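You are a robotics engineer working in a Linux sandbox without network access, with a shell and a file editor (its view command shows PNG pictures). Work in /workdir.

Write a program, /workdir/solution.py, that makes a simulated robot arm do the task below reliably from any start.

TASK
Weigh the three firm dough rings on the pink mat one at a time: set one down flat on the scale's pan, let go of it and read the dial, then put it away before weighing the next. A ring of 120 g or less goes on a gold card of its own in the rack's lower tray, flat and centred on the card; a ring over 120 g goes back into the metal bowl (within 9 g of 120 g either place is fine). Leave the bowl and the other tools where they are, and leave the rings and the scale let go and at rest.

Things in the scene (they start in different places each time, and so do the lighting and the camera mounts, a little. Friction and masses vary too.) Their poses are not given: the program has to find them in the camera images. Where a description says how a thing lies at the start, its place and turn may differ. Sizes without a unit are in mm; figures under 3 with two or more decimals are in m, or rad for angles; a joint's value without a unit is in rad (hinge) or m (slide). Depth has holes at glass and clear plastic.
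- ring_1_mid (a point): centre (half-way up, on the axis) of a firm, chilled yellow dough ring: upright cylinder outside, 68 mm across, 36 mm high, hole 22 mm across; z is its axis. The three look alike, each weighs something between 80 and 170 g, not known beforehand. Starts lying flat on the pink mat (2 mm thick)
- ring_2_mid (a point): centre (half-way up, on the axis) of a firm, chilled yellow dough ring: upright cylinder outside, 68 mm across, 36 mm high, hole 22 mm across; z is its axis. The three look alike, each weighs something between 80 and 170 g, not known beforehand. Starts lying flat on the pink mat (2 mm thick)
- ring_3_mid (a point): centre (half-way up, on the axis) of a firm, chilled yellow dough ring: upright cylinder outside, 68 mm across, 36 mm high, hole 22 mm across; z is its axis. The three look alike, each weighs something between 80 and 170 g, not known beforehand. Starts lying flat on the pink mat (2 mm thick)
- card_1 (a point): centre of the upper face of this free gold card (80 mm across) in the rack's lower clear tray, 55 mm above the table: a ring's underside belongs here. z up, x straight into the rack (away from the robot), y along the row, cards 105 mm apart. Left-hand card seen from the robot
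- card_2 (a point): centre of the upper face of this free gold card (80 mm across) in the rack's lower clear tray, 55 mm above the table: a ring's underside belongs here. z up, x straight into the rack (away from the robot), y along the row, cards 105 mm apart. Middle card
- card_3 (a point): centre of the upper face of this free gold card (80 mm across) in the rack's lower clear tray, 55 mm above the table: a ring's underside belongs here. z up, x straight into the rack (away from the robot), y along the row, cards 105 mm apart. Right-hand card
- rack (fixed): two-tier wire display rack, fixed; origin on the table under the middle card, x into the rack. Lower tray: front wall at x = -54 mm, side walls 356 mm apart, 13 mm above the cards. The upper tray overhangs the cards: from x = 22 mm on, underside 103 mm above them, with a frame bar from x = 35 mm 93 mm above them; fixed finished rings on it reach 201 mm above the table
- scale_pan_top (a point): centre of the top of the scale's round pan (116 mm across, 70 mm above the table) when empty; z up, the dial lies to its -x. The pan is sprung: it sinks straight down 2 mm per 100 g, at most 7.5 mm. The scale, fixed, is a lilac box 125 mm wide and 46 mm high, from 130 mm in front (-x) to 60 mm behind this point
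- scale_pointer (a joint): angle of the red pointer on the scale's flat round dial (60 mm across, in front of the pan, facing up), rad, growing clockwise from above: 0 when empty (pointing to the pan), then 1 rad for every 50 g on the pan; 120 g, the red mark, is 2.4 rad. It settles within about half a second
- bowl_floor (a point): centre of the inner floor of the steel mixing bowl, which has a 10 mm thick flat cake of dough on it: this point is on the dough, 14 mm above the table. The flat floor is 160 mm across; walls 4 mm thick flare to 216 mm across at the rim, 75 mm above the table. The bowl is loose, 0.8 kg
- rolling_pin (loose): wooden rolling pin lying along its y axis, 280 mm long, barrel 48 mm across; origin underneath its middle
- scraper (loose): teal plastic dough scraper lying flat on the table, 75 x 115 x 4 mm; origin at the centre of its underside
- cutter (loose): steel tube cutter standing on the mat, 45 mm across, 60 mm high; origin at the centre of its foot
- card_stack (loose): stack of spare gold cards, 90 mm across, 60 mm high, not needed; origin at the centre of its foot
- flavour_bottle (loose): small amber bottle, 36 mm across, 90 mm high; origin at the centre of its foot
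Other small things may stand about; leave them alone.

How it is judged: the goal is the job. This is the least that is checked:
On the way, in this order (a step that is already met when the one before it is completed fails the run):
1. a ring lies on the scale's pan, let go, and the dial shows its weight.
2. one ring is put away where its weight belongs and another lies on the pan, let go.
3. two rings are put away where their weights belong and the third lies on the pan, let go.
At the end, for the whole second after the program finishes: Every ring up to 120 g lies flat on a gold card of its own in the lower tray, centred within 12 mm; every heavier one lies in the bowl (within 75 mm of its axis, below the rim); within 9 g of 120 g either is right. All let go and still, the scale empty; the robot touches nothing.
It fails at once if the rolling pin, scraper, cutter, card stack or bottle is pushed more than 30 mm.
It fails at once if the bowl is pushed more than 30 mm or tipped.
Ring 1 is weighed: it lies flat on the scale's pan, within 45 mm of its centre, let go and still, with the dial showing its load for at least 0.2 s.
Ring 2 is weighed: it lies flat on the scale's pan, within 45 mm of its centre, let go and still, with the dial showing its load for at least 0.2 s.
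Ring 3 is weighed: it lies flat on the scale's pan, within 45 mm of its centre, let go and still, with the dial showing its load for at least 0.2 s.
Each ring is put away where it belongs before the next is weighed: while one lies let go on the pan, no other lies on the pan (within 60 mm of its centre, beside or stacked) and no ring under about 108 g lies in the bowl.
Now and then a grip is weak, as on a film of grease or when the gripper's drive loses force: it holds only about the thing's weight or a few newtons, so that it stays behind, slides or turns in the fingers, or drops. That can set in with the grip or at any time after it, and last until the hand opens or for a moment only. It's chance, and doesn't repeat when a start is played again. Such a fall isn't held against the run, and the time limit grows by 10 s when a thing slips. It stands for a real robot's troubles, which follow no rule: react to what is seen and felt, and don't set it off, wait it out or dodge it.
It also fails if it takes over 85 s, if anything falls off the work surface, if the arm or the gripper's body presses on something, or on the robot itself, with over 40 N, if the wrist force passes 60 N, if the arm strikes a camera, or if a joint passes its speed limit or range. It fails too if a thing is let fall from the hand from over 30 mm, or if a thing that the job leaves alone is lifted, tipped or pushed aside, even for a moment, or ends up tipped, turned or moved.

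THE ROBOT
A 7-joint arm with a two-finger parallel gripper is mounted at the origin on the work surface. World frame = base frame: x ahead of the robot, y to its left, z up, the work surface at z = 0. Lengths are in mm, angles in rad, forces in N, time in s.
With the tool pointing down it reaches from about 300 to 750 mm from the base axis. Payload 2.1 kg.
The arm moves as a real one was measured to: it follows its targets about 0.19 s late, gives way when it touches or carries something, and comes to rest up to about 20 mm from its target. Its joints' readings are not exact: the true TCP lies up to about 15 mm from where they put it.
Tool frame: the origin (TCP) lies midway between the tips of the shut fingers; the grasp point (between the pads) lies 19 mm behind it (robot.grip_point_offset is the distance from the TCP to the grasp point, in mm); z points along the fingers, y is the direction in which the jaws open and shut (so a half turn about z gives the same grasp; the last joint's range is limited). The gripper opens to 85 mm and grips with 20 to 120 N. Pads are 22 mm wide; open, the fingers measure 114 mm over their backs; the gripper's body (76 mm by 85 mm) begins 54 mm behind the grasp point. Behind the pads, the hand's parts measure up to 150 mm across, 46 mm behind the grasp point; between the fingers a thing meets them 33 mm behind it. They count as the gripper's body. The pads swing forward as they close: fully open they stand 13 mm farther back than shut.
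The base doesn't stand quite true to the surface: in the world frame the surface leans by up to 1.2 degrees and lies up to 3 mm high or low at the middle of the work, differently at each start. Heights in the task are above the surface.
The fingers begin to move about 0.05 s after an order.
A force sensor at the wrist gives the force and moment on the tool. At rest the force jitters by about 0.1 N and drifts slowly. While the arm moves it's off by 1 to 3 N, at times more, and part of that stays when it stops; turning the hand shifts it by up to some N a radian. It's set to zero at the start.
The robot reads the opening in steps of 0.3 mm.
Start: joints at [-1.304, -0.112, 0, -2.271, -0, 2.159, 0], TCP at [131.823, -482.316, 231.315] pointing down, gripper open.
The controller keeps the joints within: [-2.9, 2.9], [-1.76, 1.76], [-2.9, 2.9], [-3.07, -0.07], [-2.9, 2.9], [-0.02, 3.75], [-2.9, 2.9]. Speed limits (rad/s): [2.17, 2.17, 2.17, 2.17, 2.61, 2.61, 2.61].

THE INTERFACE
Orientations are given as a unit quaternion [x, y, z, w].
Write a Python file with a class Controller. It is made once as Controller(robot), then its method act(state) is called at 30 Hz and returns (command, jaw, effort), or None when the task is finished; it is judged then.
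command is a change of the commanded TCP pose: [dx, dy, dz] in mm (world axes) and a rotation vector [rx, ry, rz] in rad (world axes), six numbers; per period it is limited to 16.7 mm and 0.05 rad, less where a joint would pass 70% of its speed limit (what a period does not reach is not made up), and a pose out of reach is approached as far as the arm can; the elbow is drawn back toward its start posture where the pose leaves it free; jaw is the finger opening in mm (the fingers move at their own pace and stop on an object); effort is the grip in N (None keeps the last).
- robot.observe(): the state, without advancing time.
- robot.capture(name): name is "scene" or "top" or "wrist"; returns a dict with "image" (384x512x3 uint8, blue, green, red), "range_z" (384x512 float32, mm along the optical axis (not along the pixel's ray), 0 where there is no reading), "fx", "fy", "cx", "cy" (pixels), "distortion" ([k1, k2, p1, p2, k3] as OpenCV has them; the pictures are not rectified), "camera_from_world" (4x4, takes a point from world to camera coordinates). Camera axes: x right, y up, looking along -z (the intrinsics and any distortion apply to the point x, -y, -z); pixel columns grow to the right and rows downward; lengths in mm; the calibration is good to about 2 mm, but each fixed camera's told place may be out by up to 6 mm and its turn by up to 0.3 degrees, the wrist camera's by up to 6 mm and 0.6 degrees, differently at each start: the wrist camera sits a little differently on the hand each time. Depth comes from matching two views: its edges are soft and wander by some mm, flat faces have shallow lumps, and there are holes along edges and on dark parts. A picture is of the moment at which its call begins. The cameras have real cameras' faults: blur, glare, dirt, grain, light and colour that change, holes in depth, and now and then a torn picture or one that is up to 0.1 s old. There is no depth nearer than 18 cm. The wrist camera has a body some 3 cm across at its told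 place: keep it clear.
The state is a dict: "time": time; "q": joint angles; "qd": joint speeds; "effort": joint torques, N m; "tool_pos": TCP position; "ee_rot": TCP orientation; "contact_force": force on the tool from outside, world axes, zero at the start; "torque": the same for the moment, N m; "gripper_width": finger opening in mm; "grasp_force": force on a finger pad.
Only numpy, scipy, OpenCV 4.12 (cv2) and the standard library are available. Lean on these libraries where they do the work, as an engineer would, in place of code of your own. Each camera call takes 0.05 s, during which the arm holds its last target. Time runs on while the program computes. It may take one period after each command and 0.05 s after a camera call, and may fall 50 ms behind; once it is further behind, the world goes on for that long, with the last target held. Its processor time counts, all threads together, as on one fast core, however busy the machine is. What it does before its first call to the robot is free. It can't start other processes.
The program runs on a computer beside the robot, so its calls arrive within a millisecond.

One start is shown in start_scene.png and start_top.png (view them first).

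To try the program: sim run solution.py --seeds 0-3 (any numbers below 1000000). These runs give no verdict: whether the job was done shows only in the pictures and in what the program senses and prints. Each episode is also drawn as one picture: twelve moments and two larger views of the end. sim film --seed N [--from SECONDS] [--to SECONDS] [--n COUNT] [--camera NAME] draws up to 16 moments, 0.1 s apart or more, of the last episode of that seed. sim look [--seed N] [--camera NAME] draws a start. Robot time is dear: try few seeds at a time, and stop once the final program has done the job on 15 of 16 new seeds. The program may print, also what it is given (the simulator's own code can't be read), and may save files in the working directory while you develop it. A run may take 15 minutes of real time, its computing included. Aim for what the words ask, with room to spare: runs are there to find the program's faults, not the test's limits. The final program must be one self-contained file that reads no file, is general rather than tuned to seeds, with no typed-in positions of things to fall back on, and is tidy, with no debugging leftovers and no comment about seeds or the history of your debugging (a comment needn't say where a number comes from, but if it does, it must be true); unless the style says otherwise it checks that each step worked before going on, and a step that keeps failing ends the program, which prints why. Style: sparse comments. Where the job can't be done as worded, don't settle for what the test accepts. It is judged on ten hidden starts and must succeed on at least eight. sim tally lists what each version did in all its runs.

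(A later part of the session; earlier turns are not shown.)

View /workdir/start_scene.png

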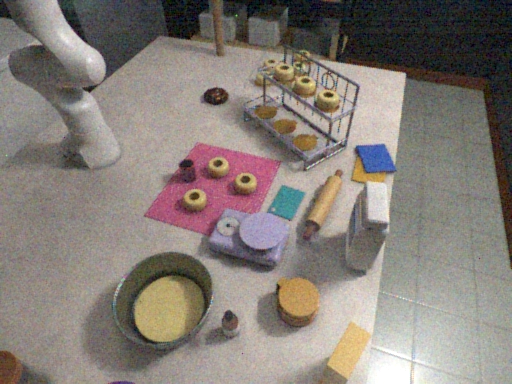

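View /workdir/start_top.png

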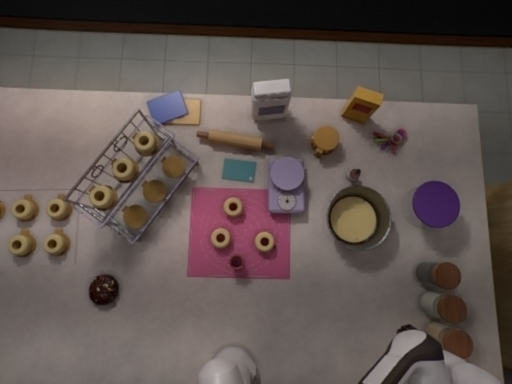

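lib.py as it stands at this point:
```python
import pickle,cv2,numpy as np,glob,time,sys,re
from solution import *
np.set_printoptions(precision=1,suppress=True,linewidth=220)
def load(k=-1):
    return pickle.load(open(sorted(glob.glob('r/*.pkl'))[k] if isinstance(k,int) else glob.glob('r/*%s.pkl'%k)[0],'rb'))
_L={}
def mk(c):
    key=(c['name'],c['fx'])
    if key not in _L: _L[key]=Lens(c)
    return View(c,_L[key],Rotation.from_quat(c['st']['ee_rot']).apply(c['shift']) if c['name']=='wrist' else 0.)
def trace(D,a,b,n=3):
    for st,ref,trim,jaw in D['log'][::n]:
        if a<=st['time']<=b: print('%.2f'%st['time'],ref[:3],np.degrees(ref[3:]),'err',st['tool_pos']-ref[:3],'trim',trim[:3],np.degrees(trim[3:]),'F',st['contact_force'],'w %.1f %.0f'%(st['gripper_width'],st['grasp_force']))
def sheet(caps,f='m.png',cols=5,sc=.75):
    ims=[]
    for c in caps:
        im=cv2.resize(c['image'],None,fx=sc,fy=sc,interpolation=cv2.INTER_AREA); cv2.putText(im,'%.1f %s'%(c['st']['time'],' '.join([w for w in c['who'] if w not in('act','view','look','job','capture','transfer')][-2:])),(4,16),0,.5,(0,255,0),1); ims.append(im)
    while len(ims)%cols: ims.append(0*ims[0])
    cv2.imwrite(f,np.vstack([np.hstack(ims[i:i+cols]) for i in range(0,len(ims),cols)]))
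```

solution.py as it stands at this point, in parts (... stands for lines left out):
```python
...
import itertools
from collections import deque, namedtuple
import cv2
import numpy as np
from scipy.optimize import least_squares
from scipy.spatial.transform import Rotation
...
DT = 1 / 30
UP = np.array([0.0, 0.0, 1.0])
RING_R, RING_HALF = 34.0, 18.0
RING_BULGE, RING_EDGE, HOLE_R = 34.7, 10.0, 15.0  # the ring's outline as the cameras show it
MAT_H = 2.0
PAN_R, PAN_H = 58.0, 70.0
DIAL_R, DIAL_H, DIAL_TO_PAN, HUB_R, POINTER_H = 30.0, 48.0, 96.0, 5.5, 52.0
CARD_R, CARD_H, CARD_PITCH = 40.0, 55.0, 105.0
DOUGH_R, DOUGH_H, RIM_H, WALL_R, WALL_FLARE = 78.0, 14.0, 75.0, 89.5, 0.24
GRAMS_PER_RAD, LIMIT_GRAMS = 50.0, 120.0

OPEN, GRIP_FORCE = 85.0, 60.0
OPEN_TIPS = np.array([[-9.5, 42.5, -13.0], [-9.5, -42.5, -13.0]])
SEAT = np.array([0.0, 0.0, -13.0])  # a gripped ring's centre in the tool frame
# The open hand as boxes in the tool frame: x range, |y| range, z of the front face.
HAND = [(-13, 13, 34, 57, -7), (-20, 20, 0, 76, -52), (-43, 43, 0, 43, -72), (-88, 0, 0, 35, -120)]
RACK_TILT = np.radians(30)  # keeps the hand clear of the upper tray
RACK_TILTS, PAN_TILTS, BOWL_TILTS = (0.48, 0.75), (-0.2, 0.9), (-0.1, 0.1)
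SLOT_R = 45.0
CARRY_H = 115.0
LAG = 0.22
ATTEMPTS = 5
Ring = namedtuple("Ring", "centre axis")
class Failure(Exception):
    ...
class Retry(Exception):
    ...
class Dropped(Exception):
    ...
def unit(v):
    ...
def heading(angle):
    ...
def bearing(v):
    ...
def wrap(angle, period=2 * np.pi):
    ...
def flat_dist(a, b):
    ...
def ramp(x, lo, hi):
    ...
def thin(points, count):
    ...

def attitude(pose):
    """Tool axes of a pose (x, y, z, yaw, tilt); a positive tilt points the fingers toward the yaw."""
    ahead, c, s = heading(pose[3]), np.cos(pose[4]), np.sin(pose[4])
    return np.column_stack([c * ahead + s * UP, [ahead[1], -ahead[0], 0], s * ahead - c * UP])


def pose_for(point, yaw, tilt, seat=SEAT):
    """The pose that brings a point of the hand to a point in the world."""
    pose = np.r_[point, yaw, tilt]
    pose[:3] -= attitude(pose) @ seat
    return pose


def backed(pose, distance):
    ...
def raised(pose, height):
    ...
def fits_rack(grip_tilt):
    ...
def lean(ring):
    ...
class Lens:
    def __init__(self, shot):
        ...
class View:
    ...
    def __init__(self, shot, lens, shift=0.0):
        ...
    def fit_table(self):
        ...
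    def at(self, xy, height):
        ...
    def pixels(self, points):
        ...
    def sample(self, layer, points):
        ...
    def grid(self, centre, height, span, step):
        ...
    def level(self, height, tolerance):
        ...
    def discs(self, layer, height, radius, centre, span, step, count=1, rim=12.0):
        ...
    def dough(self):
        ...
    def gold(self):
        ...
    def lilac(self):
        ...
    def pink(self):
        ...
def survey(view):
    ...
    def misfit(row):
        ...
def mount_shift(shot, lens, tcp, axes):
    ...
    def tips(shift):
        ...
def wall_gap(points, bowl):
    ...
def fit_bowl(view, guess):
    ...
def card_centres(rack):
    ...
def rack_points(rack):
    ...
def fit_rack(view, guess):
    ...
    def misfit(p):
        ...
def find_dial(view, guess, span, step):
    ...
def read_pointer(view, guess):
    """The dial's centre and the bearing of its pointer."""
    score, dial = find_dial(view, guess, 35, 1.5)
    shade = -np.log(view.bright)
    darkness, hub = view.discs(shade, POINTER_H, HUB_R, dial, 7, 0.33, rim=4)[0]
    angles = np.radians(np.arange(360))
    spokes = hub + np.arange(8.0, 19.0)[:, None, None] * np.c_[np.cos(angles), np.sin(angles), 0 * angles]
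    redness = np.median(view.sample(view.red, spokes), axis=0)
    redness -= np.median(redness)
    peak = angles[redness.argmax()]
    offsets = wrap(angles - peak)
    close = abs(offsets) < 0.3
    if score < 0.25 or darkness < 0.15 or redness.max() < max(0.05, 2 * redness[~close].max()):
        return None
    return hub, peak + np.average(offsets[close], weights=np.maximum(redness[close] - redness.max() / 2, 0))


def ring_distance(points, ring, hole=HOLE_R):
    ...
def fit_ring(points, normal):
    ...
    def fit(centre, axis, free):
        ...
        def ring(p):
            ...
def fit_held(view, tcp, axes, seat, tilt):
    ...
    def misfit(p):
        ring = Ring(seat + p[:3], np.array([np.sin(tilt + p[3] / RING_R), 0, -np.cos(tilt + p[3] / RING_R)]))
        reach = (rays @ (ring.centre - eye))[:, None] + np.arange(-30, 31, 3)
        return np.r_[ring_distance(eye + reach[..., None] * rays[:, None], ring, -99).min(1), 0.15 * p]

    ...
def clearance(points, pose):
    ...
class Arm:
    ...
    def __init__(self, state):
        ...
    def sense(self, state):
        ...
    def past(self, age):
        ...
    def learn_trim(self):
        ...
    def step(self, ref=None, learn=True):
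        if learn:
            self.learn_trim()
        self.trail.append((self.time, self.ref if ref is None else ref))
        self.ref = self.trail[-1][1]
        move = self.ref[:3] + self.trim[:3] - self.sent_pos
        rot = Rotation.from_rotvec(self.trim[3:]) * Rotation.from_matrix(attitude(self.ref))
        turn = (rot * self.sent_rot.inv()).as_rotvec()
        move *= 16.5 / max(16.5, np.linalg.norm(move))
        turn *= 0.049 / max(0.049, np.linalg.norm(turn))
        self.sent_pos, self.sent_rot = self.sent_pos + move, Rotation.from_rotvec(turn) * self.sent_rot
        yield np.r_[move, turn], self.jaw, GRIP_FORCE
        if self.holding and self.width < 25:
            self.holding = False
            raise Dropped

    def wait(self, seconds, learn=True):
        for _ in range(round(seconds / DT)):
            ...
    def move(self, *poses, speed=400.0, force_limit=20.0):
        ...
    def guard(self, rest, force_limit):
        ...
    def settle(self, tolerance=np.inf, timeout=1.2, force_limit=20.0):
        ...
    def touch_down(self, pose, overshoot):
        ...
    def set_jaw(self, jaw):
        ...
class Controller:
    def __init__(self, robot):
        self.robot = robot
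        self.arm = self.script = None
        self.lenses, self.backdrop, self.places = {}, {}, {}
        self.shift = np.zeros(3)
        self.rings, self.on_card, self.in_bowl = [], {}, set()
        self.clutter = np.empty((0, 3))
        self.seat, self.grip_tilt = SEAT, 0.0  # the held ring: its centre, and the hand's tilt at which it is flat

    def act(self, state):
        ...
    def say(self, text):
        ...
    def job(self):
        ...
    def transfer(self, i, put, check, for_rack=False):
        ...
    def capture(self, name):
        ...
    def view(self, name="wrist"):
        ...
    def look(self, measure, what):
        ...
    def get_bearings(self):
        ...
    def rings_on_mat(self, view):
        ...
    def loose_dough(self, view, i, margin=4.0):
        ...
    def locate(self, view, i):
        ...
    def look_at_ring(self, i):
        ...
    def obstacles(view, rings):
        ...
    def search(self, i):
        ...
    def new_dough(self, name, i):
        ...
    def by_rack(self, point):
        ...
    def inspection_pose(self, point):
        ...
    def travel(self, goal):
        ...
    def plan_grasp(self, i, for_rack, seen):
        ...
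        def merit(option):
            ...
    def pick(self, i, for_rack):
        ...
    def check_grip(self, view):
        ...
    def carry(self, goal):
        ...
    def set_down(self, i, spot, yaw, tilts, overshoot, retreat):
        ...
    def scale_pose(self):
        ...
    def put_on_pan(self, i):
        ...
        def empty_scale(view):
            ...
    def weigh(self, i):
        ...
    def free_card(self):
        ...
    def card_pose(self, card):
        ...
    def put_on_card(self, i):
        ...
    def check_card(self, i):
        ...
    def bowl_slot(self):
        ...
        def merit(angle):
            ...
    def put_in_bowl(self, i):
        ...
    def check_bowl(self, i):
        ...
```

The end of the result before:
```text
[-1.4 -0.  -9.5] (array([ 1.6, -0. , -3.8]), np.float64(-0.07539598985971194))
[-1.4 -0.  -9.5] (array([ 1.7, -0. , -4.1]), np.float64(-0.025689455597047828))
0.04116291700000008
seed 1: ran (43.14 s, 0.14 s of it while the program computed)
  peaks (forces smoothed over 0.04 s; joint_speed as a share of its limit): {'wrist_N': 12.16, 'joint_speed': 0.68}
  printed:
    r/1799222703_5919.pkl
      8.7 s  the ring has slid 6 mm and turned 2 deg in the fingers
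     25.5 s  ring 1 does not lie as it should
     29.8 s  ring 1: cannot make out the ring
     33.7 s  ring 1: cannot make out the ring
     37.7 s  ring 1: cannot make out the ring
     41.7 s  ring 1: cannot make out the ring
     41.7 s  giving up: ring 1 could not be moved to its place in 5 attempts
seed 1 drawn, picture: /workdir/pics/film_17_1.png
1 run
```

```bash
cd /workdir; python3 -c "
from lib import *
D=load(); trace(D,6.2,26,5); sheet(D['caps'][5:30])"
```

View /workdir/m.png

```text
6.24 [541.5 -40.6  13.8] [-14.3   0. ] err [-1.7  0.2  3.4] trim [6.1 0.9 1.9] [-0.6 -0.5 -0.6] F [ 0.1  1.6 -0.3] w 85.0 0
6.41 [541.5 -40.6  13.8] [-14.3   0. ] err [-1.9 -0.   0.6] trim [6.8 0.9 1.6] [-0.6 -0.6 -0.6] F [0.2 1.2 0.4] w 85.0 0
6.58 [541.5 -40.6  13.8] [-14.3   0. ] err [-0.9 -0.2  1. ] trim [6.8 0.9 1.6] [-0.6 -0.6 -0.6] F [0.2 1.2 0.2] w 75.0 0
6.74 [541.5 -40.6  14.5] [-14.3   0. ] err [ 1.5 -0.4  2.8] trim [6.7 0.9 1.3] [-0.6 -0.6 -0.6] F [-0.   0.8 -0.7] w 66.6 67
6.91 [541.5 -40.6  38.9] [-14.3   0. ] err [  0.7  -0.7 -23. ] trim [6.3 1.2 0.5] [-0.5 -0.5 -0.6] F [ 0.1  1.1 -1.2] w 66.6 67
7.08 [541.5 -40.6  80.8] [-14.3   0. ] err [  3.5  -1.2 -59.8] trim [5.8 1.4 0.5] [-0.5 -0.5 -0.6] F [ 0.3  1.3 -1.9] w 66.6 67
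7.24 [551.1 -51.8 110.4] [-14.3   0. ] err [ -1.6   7.8 -60.5] trim [4.5 2.  0.7] [-0.4 -0.4 -0.6] F [ 0.2  0.  -3.2] w 66.6 67
7.41 [580.6 -86.6 114.9] [-14.2   0. ] err [-24.7  37.4 -22.8] trim [2.1 3.3 1.9] [-0.2 -0.3 -0.5] F [-0.6  0.9  0.5] w 66.6 67
7.58 [ 618.3 -130.9  117.7] [-14.   0.] err [-48.3  60.1  -0.3] trim [1.2 3.2 2.6] [-0.1 -0.2 -0.4] F [-1.2  2.3 -0.4] w 66.6 67
7.74 [ 648.8 -166.9  119.9] [-13.9   0. ] err [-54.   54.5   7.3] trim [1.5 3.3 1.5] [ 0.  -0.1 -0.4] F [-0.9 -0.1  2.1] w 66.6 67
7.91 [ 660.  -180.   120.8] [-13.9   0. ] err [-34.9  24.4   6.6] trim [2.6 4.1 0.2] [ 0.1  0.  -0.3] F [ 0.4 -0.6  0.7] w 66.6 67
8.07 [ 660.  -180.   120.8] [-13.9   0. ] err [-13.5   1.2  -0.1] trim [ 4.6  5.5 -0.6] [ 0.3  0.1 -0.1] F [-0.   0.1 -0.6] w 66.6 67
8.24 [ 660.  -180.   120.8] [-13.9   0. ] err [-4.6 -0.8 -6.2] trim [6.6 6.4 0.8] [0.5 0.2 0.1] F [ 0.4  1.2 -1.9] w 66.6 67
8.41 [ 660.  -180.   120.8] [-13.9   0. ] err [-0.6  1.1 -5.7] trim [7.3 6.3 3.2] [0.7 0.3 0.2] F [ 0.9  0.9 -0.9] w 66.6 67
8.57 [ 660.  -180.   120.8] [-13.9   0. ] err [ 1.4  1.6 -1.9] trim [7.  5.8 4.4] [0.8 0.3 0.3] F [ 0.6  1.1 -1.2] w 66.6 67
8.74 [ 660.  -180.   120.8] [-13.9   0. ] err [2.3 1.7 0.3] trim [6.3 5.2 4.6] [1.  0.3 0.4] F [ 0.4  0.8 -1.1] w 66.6 67
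8.96 [ 660.  -180.   120.8] [-13.3   0. ] err [2.1 2.  0.5] trim [5.5 4.5 4.4] [1.  0.3 0.4] F [ 0.2  1.  -1.2] w 66.6 67
9.12 [ 660.1 -180.1  120.7] [-11.8   0. ] err [1.9 2.1 0.4] trim [4.8 3.7 4.2] [1.1 0.3 0.4] F [ 0.2  1.2 -1. ] w 66.6 67
9.29 [ 660.2 -180.1  120.7] [-9.6  0. ] err [1.5 1.3 0.5] trim [4.3 3.2 4.1] [1.1 0.3 0.3] F [ 0.6  1.5 -1.2] w 66.6 67
9.46 [ 660.3 -180.2  120.7] [-6.4  0. ] err [ 1.  -0.1  0.5] trim [4.1 3.2 4. ] [1.2 0.3 0.3] F [ 0.2  1.4 -1.5] w 66.6 67
9.62 [ 660.5 -180.3  120.6] [-2.5  0.1] err [ 0.8 -0.1  0.5] trim [3.9 3.2 4. ] [1.2 0.3 0.3] F [ 0.2  0.8 -0.7] w 66.6 67
9.79 [ 660.6 -180.4  120.6] [2.2 0.1] err [0.7 0.7 0.5] trim [3.8 3.2 3.9] [1.2 0.3 0.4] F [ 0.3  0.6 -0.2] w 66.6 67
9.96 [ 660.9 -180.5  120.5] [7.7 0.1] err [0.7 1.7 0.4] trim [3.8 3.1 3.9] [1.2 0.3 0.4] F [-0.   1.3 -1.3] w 66.6 67
10.12 [ 661.1 -180.7  120.4] [13.9  0.2] err [0.7 2.7 0.4] trim [3.7 3.  3.9] [1.1 0.3 0.4] F [ 0.8  1.2 -0.6] w 66.6 67
10.29 [ 661.4 -180.9  120.3] [20.9  0.2] err [0.6 3.7 0.4] trim [3.7 2.9 3.9] [1.1 0.3 0.4] F [ 1.3  0.6 -0.6] w 66.6 67
10.46 [ 661.7 -181.1  120.3] [28.5  0.3] err [0.3 4.2 0.4] trim [3.7 2.8 3.9] [1.1 0.3 0.4] F [ 0.4  1.3 -0.5] w 66.6 67
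10.62 [ 662.  -181.3  120.2] [36.8  0.3] err [-0.1  4.3  0.2] trim [3.7 2.7 3.9] [1.1 0.3 0.4] F [ 1.2  1.2 -2. ] w 66.6 67
10.79 [ 662.4 -181.5  120.1] [45.7  0.4] err [-0.5  4.4  0.1] trim [3.6 2.6 3.9] [1.  0.3 0.4] F [-0.5  2.6 -1.1] w 66.6 67
10.96 [ 662.8 -181.7  119.9] [55.2  0.4] err [-0.7  4.4  0.1] trim [3.7 2.5 3.9] [1.  0.3 0.4] F [-0.3  2.   0.5] w 66.6 67
11.12 [ 663.2 -182.   119.8] [65.2  0.5] err [-0.8  4.4  0.2] trim [3.7 2.4 3.9] [1.  0.3 0.5] F [-0.3  2.  -1.3] w 66.6 67
11.29 [ 663.6 -182.2  119.7] [75.7  0.5] err [-0.9  4.4  0.2] trim [3.7 2.4 3.9] [1.  0.3 0.5] F [-0.7  2.5 -0.7] w 66.6 67
11.46 [ 664.  -182.5  119.6] [86.6  0.6] err [-1.   4.4  0.3] trim [3.7 2.3 3.9] [1.  0.3 0.5] F [-0.3  1.5 -1.3] w 66.6 67
11.62 [ 664.5 -182.8  119.4] [97.9  0.7] err [-1.1  4.4  0.3] trim [3.7 2.3 3.9] [1.  0.3 0.5] F [-1.2  1.3 -1. ] w 66.6 67
11.79 [ 664.9 -183.1  119.3] [109.5   0.7] err [-1.2  4.4  0.3] trim [3.7 2.2 3.9] [0.9 0.3 0.5] F [-0.4  2.3 -1. ] w 66.6 67
11.96 [ 665.4 -183.4  119.2] [121.4   0.8] err [-1.2  4.3  0.3] trim [3.7 2.2 3.9] [0.9 0.3 0.5] F [-0.4  1.1 -0.3] w 66.6 67
12.12 [ 665.9 -183.7  119. ] [133.5   0.9] err [-1.2  4.3  0.3] trim [3.7 2.1 3.9] [0.9 0.3 0.5] F [-0.6  1.7 -1.6] w 66.6 67
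12.29 [ 666.4 -184.   118.9] [145.8   0.9] err [-1.2  4.3  0.3] trim [3.7 2.1 3.9] [0.9 0.3 0.5] F [-1.1  1.2 -0.8] w 66.6 67
12.46 [ 666.9 -184.3  118.7] [158.1   1. ] err [-1.1  4.4  0.2] trim [3.7 2.  3.9] [0.9 0.3 0.5] F [-1.6  1.4 -0.5] w 66.6 67
12.62 [ 667.4 -184.6  118.6] [170.6   1.1] err [-2.   6.3 -0.1] trim [3.7 2.  3.9] [0.9 0.3 0.5] F [-1.4  0.5 -0.3] w 66.6 67
12.79 [ 667.9 -184.9  118.4] [183.    1.2] err [-6.1 11.2 -3.7] trim [3.7 1.9 3.9] [0.9 0.3 0.5] F [-1.9  0.5 -0.4] w 66.6 67
12.96 [ 668.4 -185.2  118.3] [195.3   1.2] err [-10.9  13.3  -7.9] trim [3.8 1.8 4. ] [0.9 0.3 0.6] F [-1.1  1.2 -0.2] w 66.6 67
13.12 [ 668.9 -185.5  118.1] [207.5   1.3] err [-13.7  16.7  -9.1] trim [3.9 1.6 4. ] [0.9 0.3 0.7] F [-1.3  1.4 -0.5] w 66.6 67
13.29 [ 669.3 -185.8  118. ] [219.5   1.4] err [-12.8  24.8  -6.3] trim [4.1 1.4 4.1] [0.9 0.2 0.8] F [-1.   0.9 -1.1] w 66.6 67
13.46 [ 669.8 -186.1  117.9] [231.3   1.4] err [-11.6  41.3  -3.4] trim [4.2 1.1 4.2] [1.  0.2 1. ] F [-0.9 -0.6  1.9] w 66.6 67
13.62 [ 670.3 -186.4  117.7] [242.8   1.5] err [-25.3  57.7 -22. ] trim [4.4 0.5 4.3] [1.  0.2 1.2] F [ 0.4  0.7 -1.3] w 66.6 67
13.79 [ 670.7 -186.7  117.6] [253.9   1.6] err [-56.5  56.5 -35.2] trim [ 4.9 -0.1  4.7] [1.  0.2 1.6] F [-0.6 -1.2 -0.6] w 66.6 67
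13.96 [ 671.2 -186.9  117.5] [264.6   1.6] err [-88.1  59.7 -37.7] trim [ 5.8 -0.8  5.1] [1.  0.1 2. ] F [-1.8  0.7 -0.2] w 66.6 67
14.12 [ 671.6 -187.2  117.3] [274.9   1.7] err [-115.2   73.9  -40.8] trim [ 7.1 -1.7  5.6] [1.1 0.1 2.5] F [-0.9 -0.4 -1.1] w 66.6 67
14.29 [ 672.  -187.4  117.2] [284.7   1.8] err [-137.7   96.4  -44. ] trim [ 8.9 -2.9  6.2] [1.1 0.1 3.1] F [-1.4  0.2 -0.1] w 66.6 67
14.46 [ 672.3 -187.7  117.1] [293.9   1.8] err [-157.2  124.6  -45.4] trim [11.1 -4.6  6.9] [1.2 0.1 3.9] F [-1.2  2.2 -1.6] w 66.6 67
14.62 [ 672.7 -187.9  117. ] [302.5   1.9] err [-176.5  155.7  -44.8] trim [14.  -7.   7.7] [1.3 0.1 4.6] F [-0.5  0.7 -0.2] w 66.6 67
14.79 [ 673.  -188.1  116.9] [310.6   1.9] err [-194.6  191.3  -44.6] trim [ 17.5 -10.4   8.5] [1.3 0.1 4.6] F [ 0.3 -0.6 -0.6] w 66.6 67
14.96 [ 673.3 -188.3  116.8] [317.9   2. ] err [-212.4  225.4  -46. ] trim [ 22.  -15.    9.6] [1.4 0.2 4.6] F [-1.8 -0.7 -1.6] w 66.6 67
15.12 [ 673.6 -188.4  116.7] [324.5   2. ] err [-227.   254.3  -46.4] trim [ 27.7 -21.2  10.7] [1.5 0.3 4.6] F [-1.1 -0.1 -1. ] w 66.6 67
15.29 [ 673.8 -188.6  116.7] [330.4   2. ] err [-239.8  277.6  -50. ] trim [ 34.8 -29.4  12.2] [1.6 0.4 4.6] F [-1.8  0.9 -1.4] w 66.6 67
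15.46 [ 674.  -188.7  116.6] [335.6   2.1] err [-250.8  295.5  -56.1] trim [ 35.  -35.   14.2] [1.7 0.7 4.6] F [-1.1  0.5 -0.9] w 66.6 67
15.62 [ 674.2 -188.8  116.6] [340.    2.1] err [-262.2  308.1  -61.9] trim [ 35.  -35.   17.1] [1.7 1.1 4.6] F [-1.8  0.1 -1.2] w 66.6 67
15.79 [ 674.3 -188.9  116.5] [343.5   2.1] err [-272.8  318.8  -66. ] trim [ 35.  -35.   21.1] [1.7 1.6 4.6] F [-0.7  0.6 -1.6] w 66.6 67
15.96 [ 674.4 -189.   116.5] [346.3   2.1] err [-281.8  328.1  -68.7] trim [ 35.  -35.   26.7] [1.7 2.4 4.6] F [-0.7 -0.3 -0.4] w 66.6 67
16.12 [ 674.5 -189.   116.5] [348.2   2.1] err [-289.1  335.2  -69.8] trim [ 35. -35.  35.] [1.5 3.7 4.6] F [-1.3 -0.4 -1.4] w 66.6 67
16.29 [ 674.5 -189.   116.5] [349.2   2.1] err [-295.7  342.8  -70.7] trim [ 35. -35.  35.] [1.3 4.6 4.6] F [-0.6  0.8 -0.7] w 66.6 67
16.46 [ 674.9 -189.1  107.1] [349.5   2.1] err [-299.8  349.   -61.7] trim [ 35. -35.  35.] [0.9 4.6 4.6] F [-0.7  0.2 -1.3] w 66.6 67
16.62 [ 675.2 -189.2   98.5] [349.5   2.1] err [-304.   350.4  -57.9] trim [ 35. -35.  35.] [0.4 4.6 4.6] F [-0.3 -0.   0.3] w 66.6 67
16.79 [ 675.2 -189.2   98.5] [349.5   2.1] err [-309.2  349.7  -71. ] trim [ 35. -35.  35.] [0.2 4.6 4.6] F [-1.   0.1 -1.7] w 66.6 67
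16.96 [ 675.2 -189.2   98.5] [349.5   2.1] err [-307.2  348.6  -72.7] trim [ 35. -35.  35.] [0.  4.6 4.6] F [-0.3  0.1  0. ] w 66.6 67
17.12 [ 675.2 -189.2   98.5] [349.5   2.1] err [-305.2  348.   -71.8] trim [ 35. -35.  35.] [-0.1  4.6  4.6] F [-0.6  0.3 -0.8] w 66.6 67
17.29 [ 675.2 -189.2   98.5] [349.5   2.1] err [-304.7  347.6  -71.6] trim [ 35. -35.  35.] [-0.3  4.6  4.6] F [-0.6  0.1 -0.8] w 66.6 67
17.46 [ 675.2 -189.2  104.6] [349.5   2.1] err [-304.6  347.8  -77.7] trim [ 35. -35.  35.] [-0.4  4.6  4.6] F [-0.6  0.1 -0.7] w 66.6 67
17.62 [ 675.2 -189.2  104.6] [349.5   2.1] err [-303.5  348.3  -76.7] trim [ 35. -35.  35.] [-0.4  4.6  4.6] F [-0.8  0.2  0.3] w 81.2 0
17.79 [ 674.6 -189.   121.5] [349.5   2.1] err [-301.5  348.8  -92.1] trim [ 35. -35.  35.] [-0.6  4.6  4.6] F [-0.5 -0.1 -0.3] w 85.0 0
17.96 [ 673.6 -188.9  149.3] [349.4   2.1] err [-298.1  349.3 -110. ] trim [ 35. -35.  35.] [-0.8  4.6  4.6] F [ 0.2  0.3 -1.1] w 85.0 0
18.12 [ 673.3 -188.8  154.6] [348.7   2.1] err [-295.8  348.9  -90.3] trim [ 35. -35.  35.] [-0.9  4.6  4.6] F [-0.3  0.3  1.5] w 85.0 0
18.29 [ 673.2 -188.8  154.7] [347.1   2.1] err [-299.2  354.   -79.7] trim [ 35. -35.  35.] [-1.   4.6  4.6] F [-0.6  0.6  0.7] w 85.0 0
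18.46 [ 673.1 -188.8  154.8] [344.7   2.1] err [-300.6  353.4  -80.5] trim [ 35. -35.  35.] [-1.1  4.6  4.6] F [-0.7 -0.   0.2] w 85.0 0
18.62 [ 672.9 -188.7  154.9] [341.4   2.1] err [-300.3  351.8  -80.7] trim [ 35. -35.  35.] [-1.1  4.6  4.6] F [-0.8 -0.2  0.1] w 85.0 0
18.79 [ 672.6 -188.7  155.1] [337.3   2.1] err [-300.6  350.1  -80.6] trim [ 35. -35.  35.] [-1.   4.6  4.6] F [-1.   0.4  0.6] w 85.0 0
18.96 [ 672.3 -188.6  155.3] [332.4   2. ] err [-301.5  351.2  -80. ] trim [ 35. -35.  35.] [-0.9  4.6  4.6] F [-0.7  0.1 -0.1] w 85.0 0
19.12 [ 672.  -188.6  155.5] [326.8   2. ] err [-303.8  354.3  -79.5] trim [ 35. -35.  35.] [-0.7  4.6  4.6] F [-1.1 -0.6 -0.4] w 85.0 0
19.29 [ 671.6 -188.5  155.7] [320.4   2. ] err [-306.7  353.2  -80.1] trim [ 35. -35.  35.] [-0.6  4.6  4.6] F [-0.4  0.1 -0.4] w 85.0 0
19.46 [ 671.2 -188.4  156. ] [313.3   1.9] err [-308.4  353.6  -81.2] trim [ 35. -35.  35.] [-0.3  4.6  4.6] F [-0.5 -0.3  0.4] w 85.0 0
19.62 [ 670.7 -188.3  156.3] [305.5   1.9] err [-309.2  353.7  -81.6] trim [ 35. -35.  35.] [-0.1  4.6  4.6] F [-1.4  0.2  0.5] w 85.0 0
19.79 [ 670.2 -188.2  156.7] [297.    1.8] err [-309.7  353.8  -81.9] trim [ 35. -35.  35.] [0.1 4.6 4.6] F [-0.  -0.5  0.4] w 85.0 0
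19.96 [ 669.6 -188.1  157. ] [287.9   1.8] err [-310.   353.7  -82.1] trim [ 35. -35.  35.] [0.4 4.6 4.6] F [-1.   0.7  0.6] w 85.0 0
20.12 [ 669.  -188.   157.4] [278.3   1.7] err [-310.   353.6  -82.3] trim [ 35. -35.  35.] [0.6 4.6 4.6] F [-1.8  1.1  0.6] w 85.0 0
20.29 [ 668.4 -187.9  157.8] [268.2   1.7] err [-309.8  353.6  -82.3] trim [ 35. -35.  35.] [0.8 4.6 4.6] F [-0.9  1.1 -0.1] w 85.0 0
20.46 [ 667.8 -187.8  158.2] [257.6   1.6] err [-309.3  353.7  -82.3] trim [ 35. -35.  35.] [1.1 4.6 4.6] F [-0.2  0.8 -1. ] w 85.0 0
20.62 [ 667.1 -187.6  158.6] [246.5   1.5] err [-308.7  353.8  -82.2] trim [ 35. -35.  35.] [1.3 4.6 4.6] F [-1.8 -0.5  0.1] w 85.0 0
20.79 [ 666.4 -187.5  159.1] [235.1   1.5] err [-308.   354.   -82.1] trim [ 35. -35.  35.] [1.5 4.5 4.6] F [-1.4  1.3  1. ] w 85.0 0
20.96 [ 665.7 -187.4  159.6] [223.4   1.4] err [-306.9  354.4  -81.7] trim [ 35. -35.  35.] [1.7 4.5 4.6] F [-1.7  1.  -0.3] w 85.0 0
21.12 [ 664.9 -187.2  160. ] [211.5   1.3] err [-303.7  355.7  -79.9] trim [ 35. -35.  35.] [1.9 4.4 4.6] F [-0.8  2.2  0.7] w 85.0 0
21.29 [ 664.2 -187.1  160.5] [199.3   1.3] err [-301.2  357.2  -78.6] trim [ 35. -35.  35.] [2.1 4.2 4.6] F [-0.2  1.9 -0.1] w 85.0 0
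21.46 [ 663.5 -187.   161. ] [187.    1.2] err [-300.5  358.3  -78.4] trim [ 35. -35.  35.] [2.2 4.1 4.6] F [-0.9  1.5  0.6] w 85.0 0
21.62 [ 662.7 -186.8  161.5] [174.6   1.1] err [-300.1  359.1  -78.6] trim [ 35. -35.  35.] [2.3 3.9 4.6] F [-0.8  0.6 -0.3] w 85.0 0
21.79 [ 661.9 -186.7  162. ] [162.2   1. ] err [-299.7  359.7  -78.9] trim [ 35. -35.  35.] [2.4 3.7 4.6] F [-0.2  1.8  0.7] w 85.0 0
21.96 [ 661.2 -186.5  162.5] [149.8   1. ] err [-299.2  360.   -79.4] trim [ 35. -35.  35.] [2.4 3.5 4.6] F [-0.1  1.7 -0. ] w 85.0 0
22.12 [ 660.4 -186.4  162.9] [137.5   0.9] err [-298.9  360.   -80.2] trim [ 35. -35.  35.] [2.4 3.3 4.6] F [ 0.7  1.8 -0.7] w 85.0 0
22.29 [ 659.7 -186.3  163.4] [125.4   0.8] err [-298.6  359.8  -81. ] trim [ 35. -35.  35.] [2.4 3.1 4.6] F [0.6 1.5 0.4] w 85.0 0
22.46 [ 659.  -186.1  163.9] [113.4   0.7] err [-298.6  359.3  -81.8] trim [ 35. -35.  35.] [2.3 2.9 4.6] F [1.3 0.9 0.2] w 85.0 0
22.62 [ 658.3 -186.   164.3] [101.8   0.7] err [-298.8  358.9  -82.5] trim [ 35. -35.  35.] [2.2 2.8 4.6] F [-0.   0.8  0.7] w 85.0 0
22.79 [ 657.6 -185.9  164.8] [90.4  0.6] err [-299.3  358.4  -83. ] trim [ 35. -35.  35.] [2.1 2.6 4.6] F [-0.   1.1  0.2] w 85.0 0
22.96 [ 656.9 -185.7  165.2] [79.5  0.5] err [-299.9  357.7  -83. ] trim [ 35. -35.  35.] [2.  2.5 4.6] F [0.9 1.4 1. ] w 85.0 0
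23.12 [ 656.2 -185.6  165.6] [68.9  0.5] err [-300.   356.2  -82.7] trim [ 35. -35.  35.] [1.8 2.4 4.6] F [-0.3  0.8 -1.4] w 85.0 0
23.29 [ 655.6 -185.5  166. ] [58.9  0.4] err [-300.6  356.1  -82.7] trim [ 35. -35.  35.] [1.7 2.3 4.6] F [0.3 0.5 1.1] w 85.0 0
23.46 [ 655.  -185.4  166.4] [49.4  0.4] err [-302.2  359.   -82.4] trim [ 35. -35.  35.] [1.5 2.3 4.6] F [-0.   0.4  0.4] w 85.0 0
23.62 [ 654.5 -185.3  166.8] [40.4  0.3] err [-304.9  363.2  -82.1] trim [ 35. -35.  35.] [1.3 2.3 4.6] F [-0.2 -0.3  0.1] w 85.0 0
23.79 [ 654.  -185.2  167.1] [32.1  0.3] err [-305.   364.5  -81.3] trim [ 35. -35.  35.] [1.  2.3 4.6] F [ 0.3 -0.5  0.6] w 85.0 0
23.96 [ 653.5 -185.1  167.4] [24.4  0.2] err [-304.3  363.   -81. ] trim [ 35. -35.  35.] [0.8 2.4 4.6] F [0.5 1.1 0.2] w 85.0 0
24.12 [ 653.1 -185.   167.7] [17.4  0.2] err [-306.9  360.   -82.4] trim [ 35. -35.  35.] [0.6 2.6 4.6] F [-0.3 -0.1  0.2] w 85.0 0
24.29 [ 652.7 -185.   167.9] [11.1  0.1] err [-307.8  358.6  -82.1] trim [ 35. -35.  35.] [0.3 2.8 4.6] F [0.8 0.  0.6] w 85.0 0
24.46 [ 652.4 -184.9  168.1] [5.6 0.1] err [-307.8  357.5  -81.3] trim [ 35. -35.  35.] [0.1 3.1 4.6] F [ 0.2 -0.1  0.6] w 85.0 0
24.62 [ 652.1 -184.9  168.3] [0.8 0.1] err [-307.6  356.3  -80.6] trim [ 35. -35.  35.] [-0.1  3.5  4.6] F [-0.8  0.4 -0.7] w 85.0 0
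24.79 [ 651.8 -184.8  168.5] [-3.1  0. ] err [-307.3  355.2  -80. ] trim [ 35. -35.  35.] [-0.3  4.1  4.6] F [ 0.2  0.3 -0.5] w 85.0 0
24.96 [ 651.7 -184.8  168.6] [-6.2  0. ] err [-306.9  354.2  -79.4] trim [ 35. -35.  35.] [-0.4  4.6  4.6] F [-0.1 -0.1 -0.5] w 85.0 0
25.12 [ 651.5 -184.8  168.7] [-8.5  0. ] err [-305.7  352.8  -78.2] trim [ 35. -35.  35.] [-0.5  4.6  4.6] F [0.3 0.2 0.3] w 85.0 0
25.29 [ 651.4 -184.7  168.8] [-9.9  0. ] err [-304.2  350.9  -76.6] trim [ 35. -35.  35.] [-0.4  4.6  4.6] F [-0.3  0.2  0.6] w 85.0 0
25.46 [ 651.4 -184.7  168.8] [-10.5   0. ] err [-304.3  350.3  -76.5] trim [ 35. -35.  35.] [-0.2  4.6  4.6] F [-0.6  0.   0.1] w 85.0 0
25.62 [ 647.4 -179.9  168.1] [-10.1   0. ] err [-301.7  345.2  -76.9] trim [ 35. -35.  35.] [0.3 4.6 4.6] F [-0.4  0.2 -0.1] w 85.0 0
25.79 [ 631.6 -160.6  165.2] [-8.2  0. ] err [-287.1  326.2  -74.3] trim [ 35. -35.  35.] [1.  4.6 4.6] F [-0.2 -0.7 -0.5] w 85.0 0
25.96 [ 605.  -128.2  160.5] [-5.  0.] err [-269.6  310.2  -70.3] trim [ 35. -35.  35.] [1.3 4.6 4.6] F [ 0.6 -1.1  1.6] w 85.0 0
```

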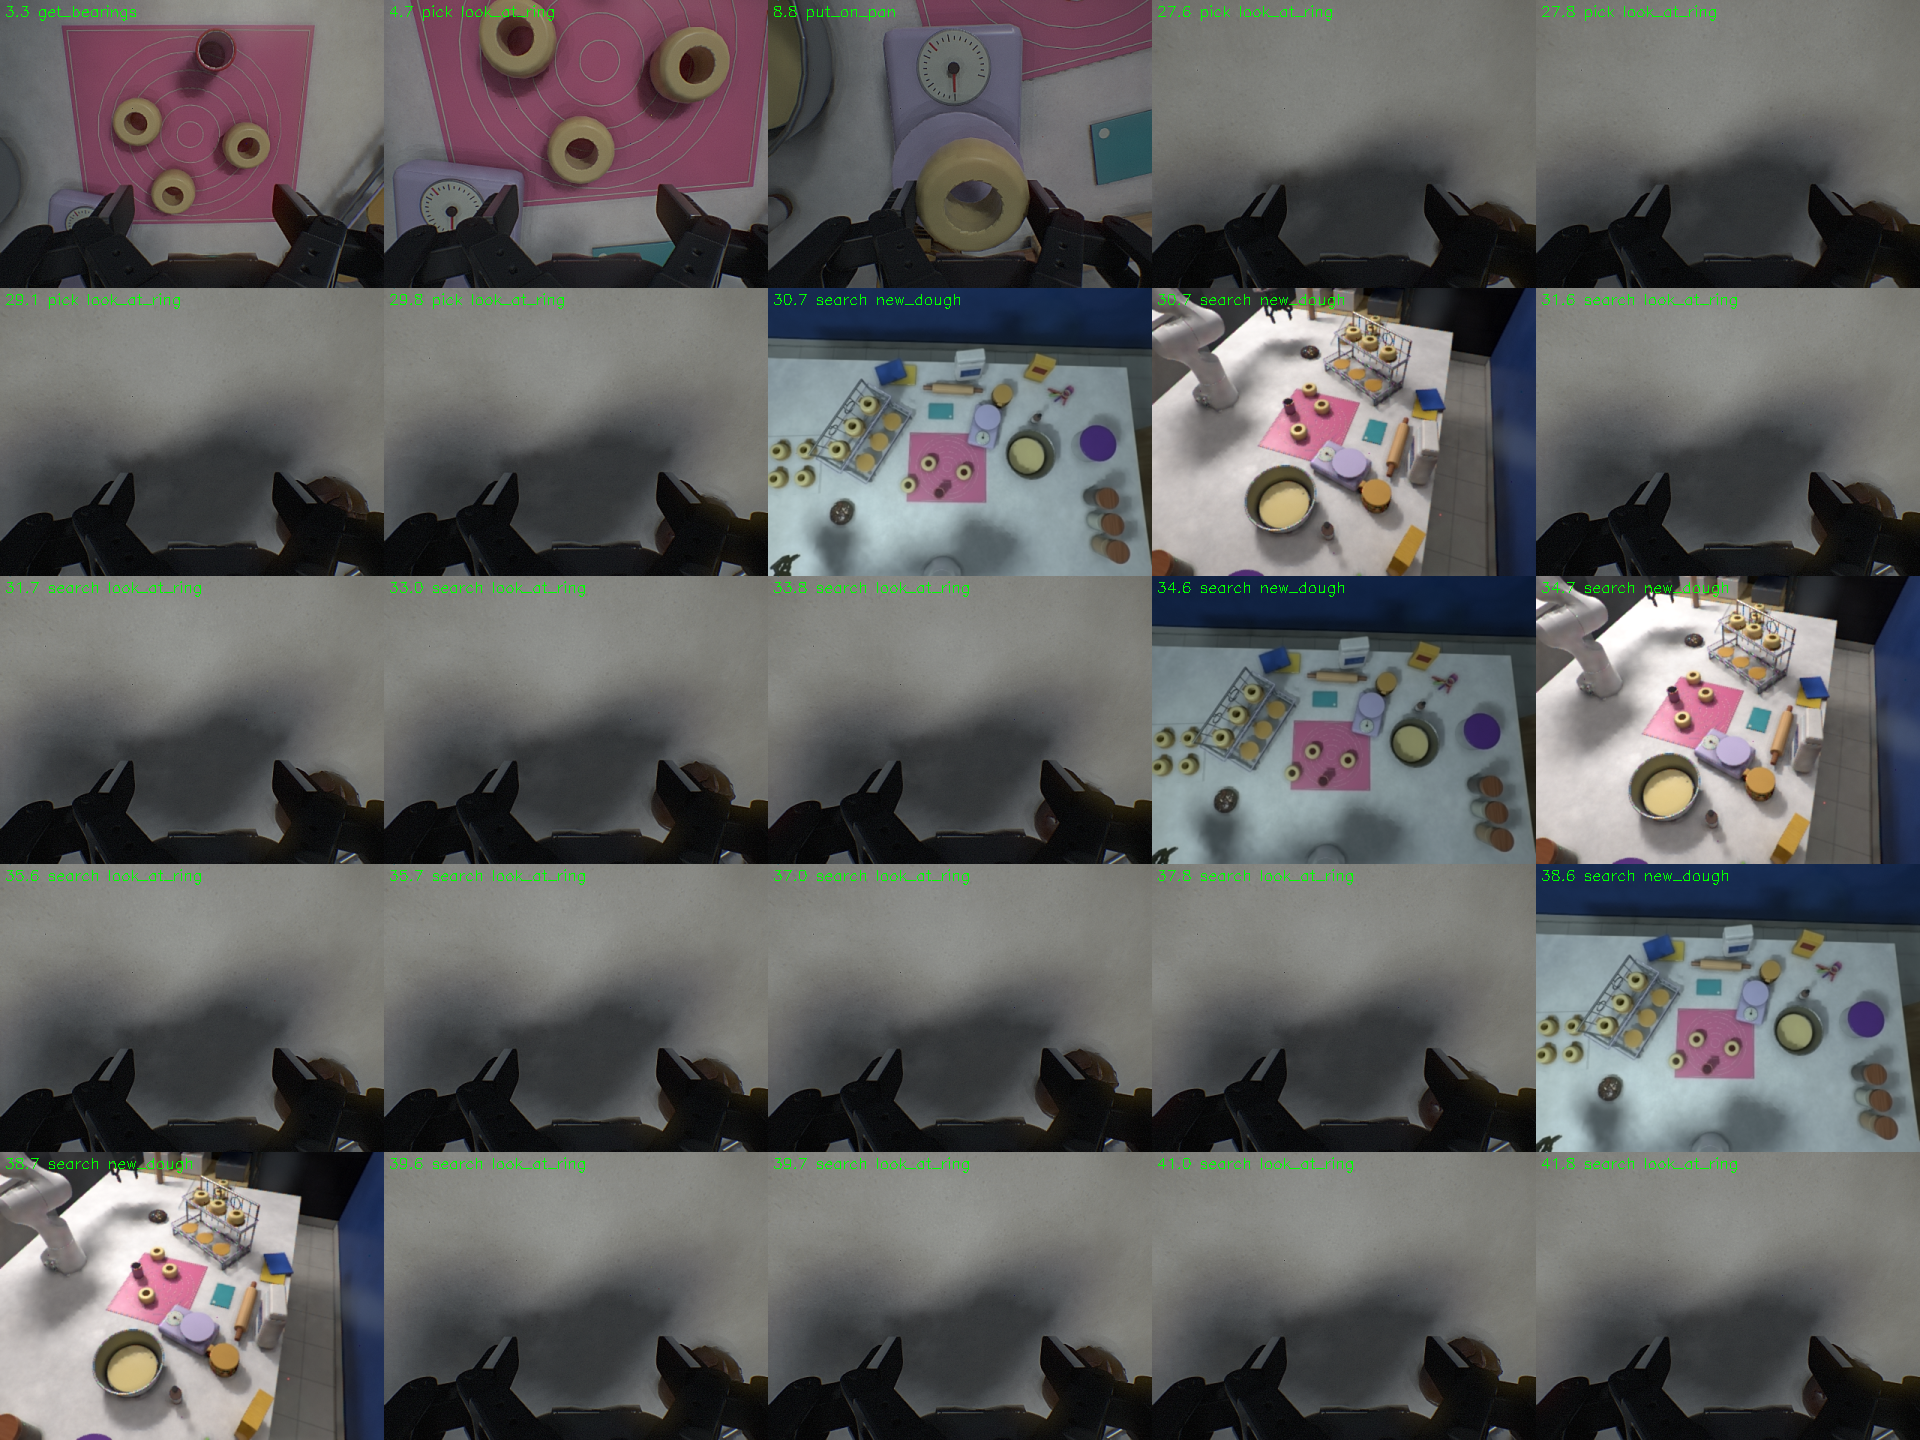

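```bash
cd /workdir; cat > ed.py <<'E'
s=open('solution.py').read()
def rep(a,b):
    global s
    assert s.count(a)==1,(s.count(a),a); s=s.replace(a,b); open('solution.py','w').write(s)
def between(a,b,new):
    global s
    i=s.index(a); j=s.index(b,i); s=s[:i]+new+s[j:]; open('solution.py','w').write(s)
E
python3 - <<'E'
from ed import *
rep("    return hub, peak + np.average(offsets[close], weights=np.maximum(redness[close] - redness.max() / 2, 0))","    return hub, wrap(peak + np.average(offsets[close], weights=np.maximum(redness[close] - redness.max() / 2, 0)))")
rep('''            raise Dropped
''','''            raise Dropped
        if np.linalg.norm(self.past(LAG)[:3] - self.pos) > 70:
            raise Failure("the arm does not follow its targets")
''')
rep("SEAT = np.array([0.0, 0.0, -13.0])  # a gripped ring's centre in the tool frame\n","")
rep('''def pose_for(point, yaw, tilt, seat=SEAT):
    """The pose that brings a point of the hand to a point in the world."""
''','''def pose_for(point, yaw, tilt, seat=None):
    """The pose that brings the seat, a held ring's centre in the tool frame, to a point."""
    if seat is None:
        seat = [0, 0, -17 + 6 * min(abs(tilt), 0.6)]
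''')
rep("self.seat, self.grip_tilt = SEAT, 0.0","self.seat, self.grip_tilt = None, 0.0")
rep("ring, -99).min(1), 0.15 * p]","ring, -99).min(1) + 1.3, 0.15 * p]")
E
cat > run.sh <<'E'
cat solution.py tail.py > dev.py; sim run dev.py --seeds $1 | grep -v "drawn, pic"
E
sh run.sh 1
```

```text
seed 1: ran (64.54 s, 0.12 s of it while the program computed)
  peaks (forces smoothed over 0.04 s; joint_speed as a share of its limit): {'wrist_N': 13.26, 'joint_speed': 0.69}
  printed:
    r/1799222798_8006.pkl
     12.7 s  ring 1 weighs 110 g
     22.5 s  ring 1 lies on card 3, 4.3 mm off its centre
     33.7 s  ring 3 weighs 156 g
     42.3 s  ring 3 lies in the bowl, 43 mm off its axis
     53.9 s  ring 2 weighs 131 g
     63.1 s  ring 2 lies in the bowl, 46 mm off its axis
     63.1 s  all three rings are weighed and put away
1 run
```

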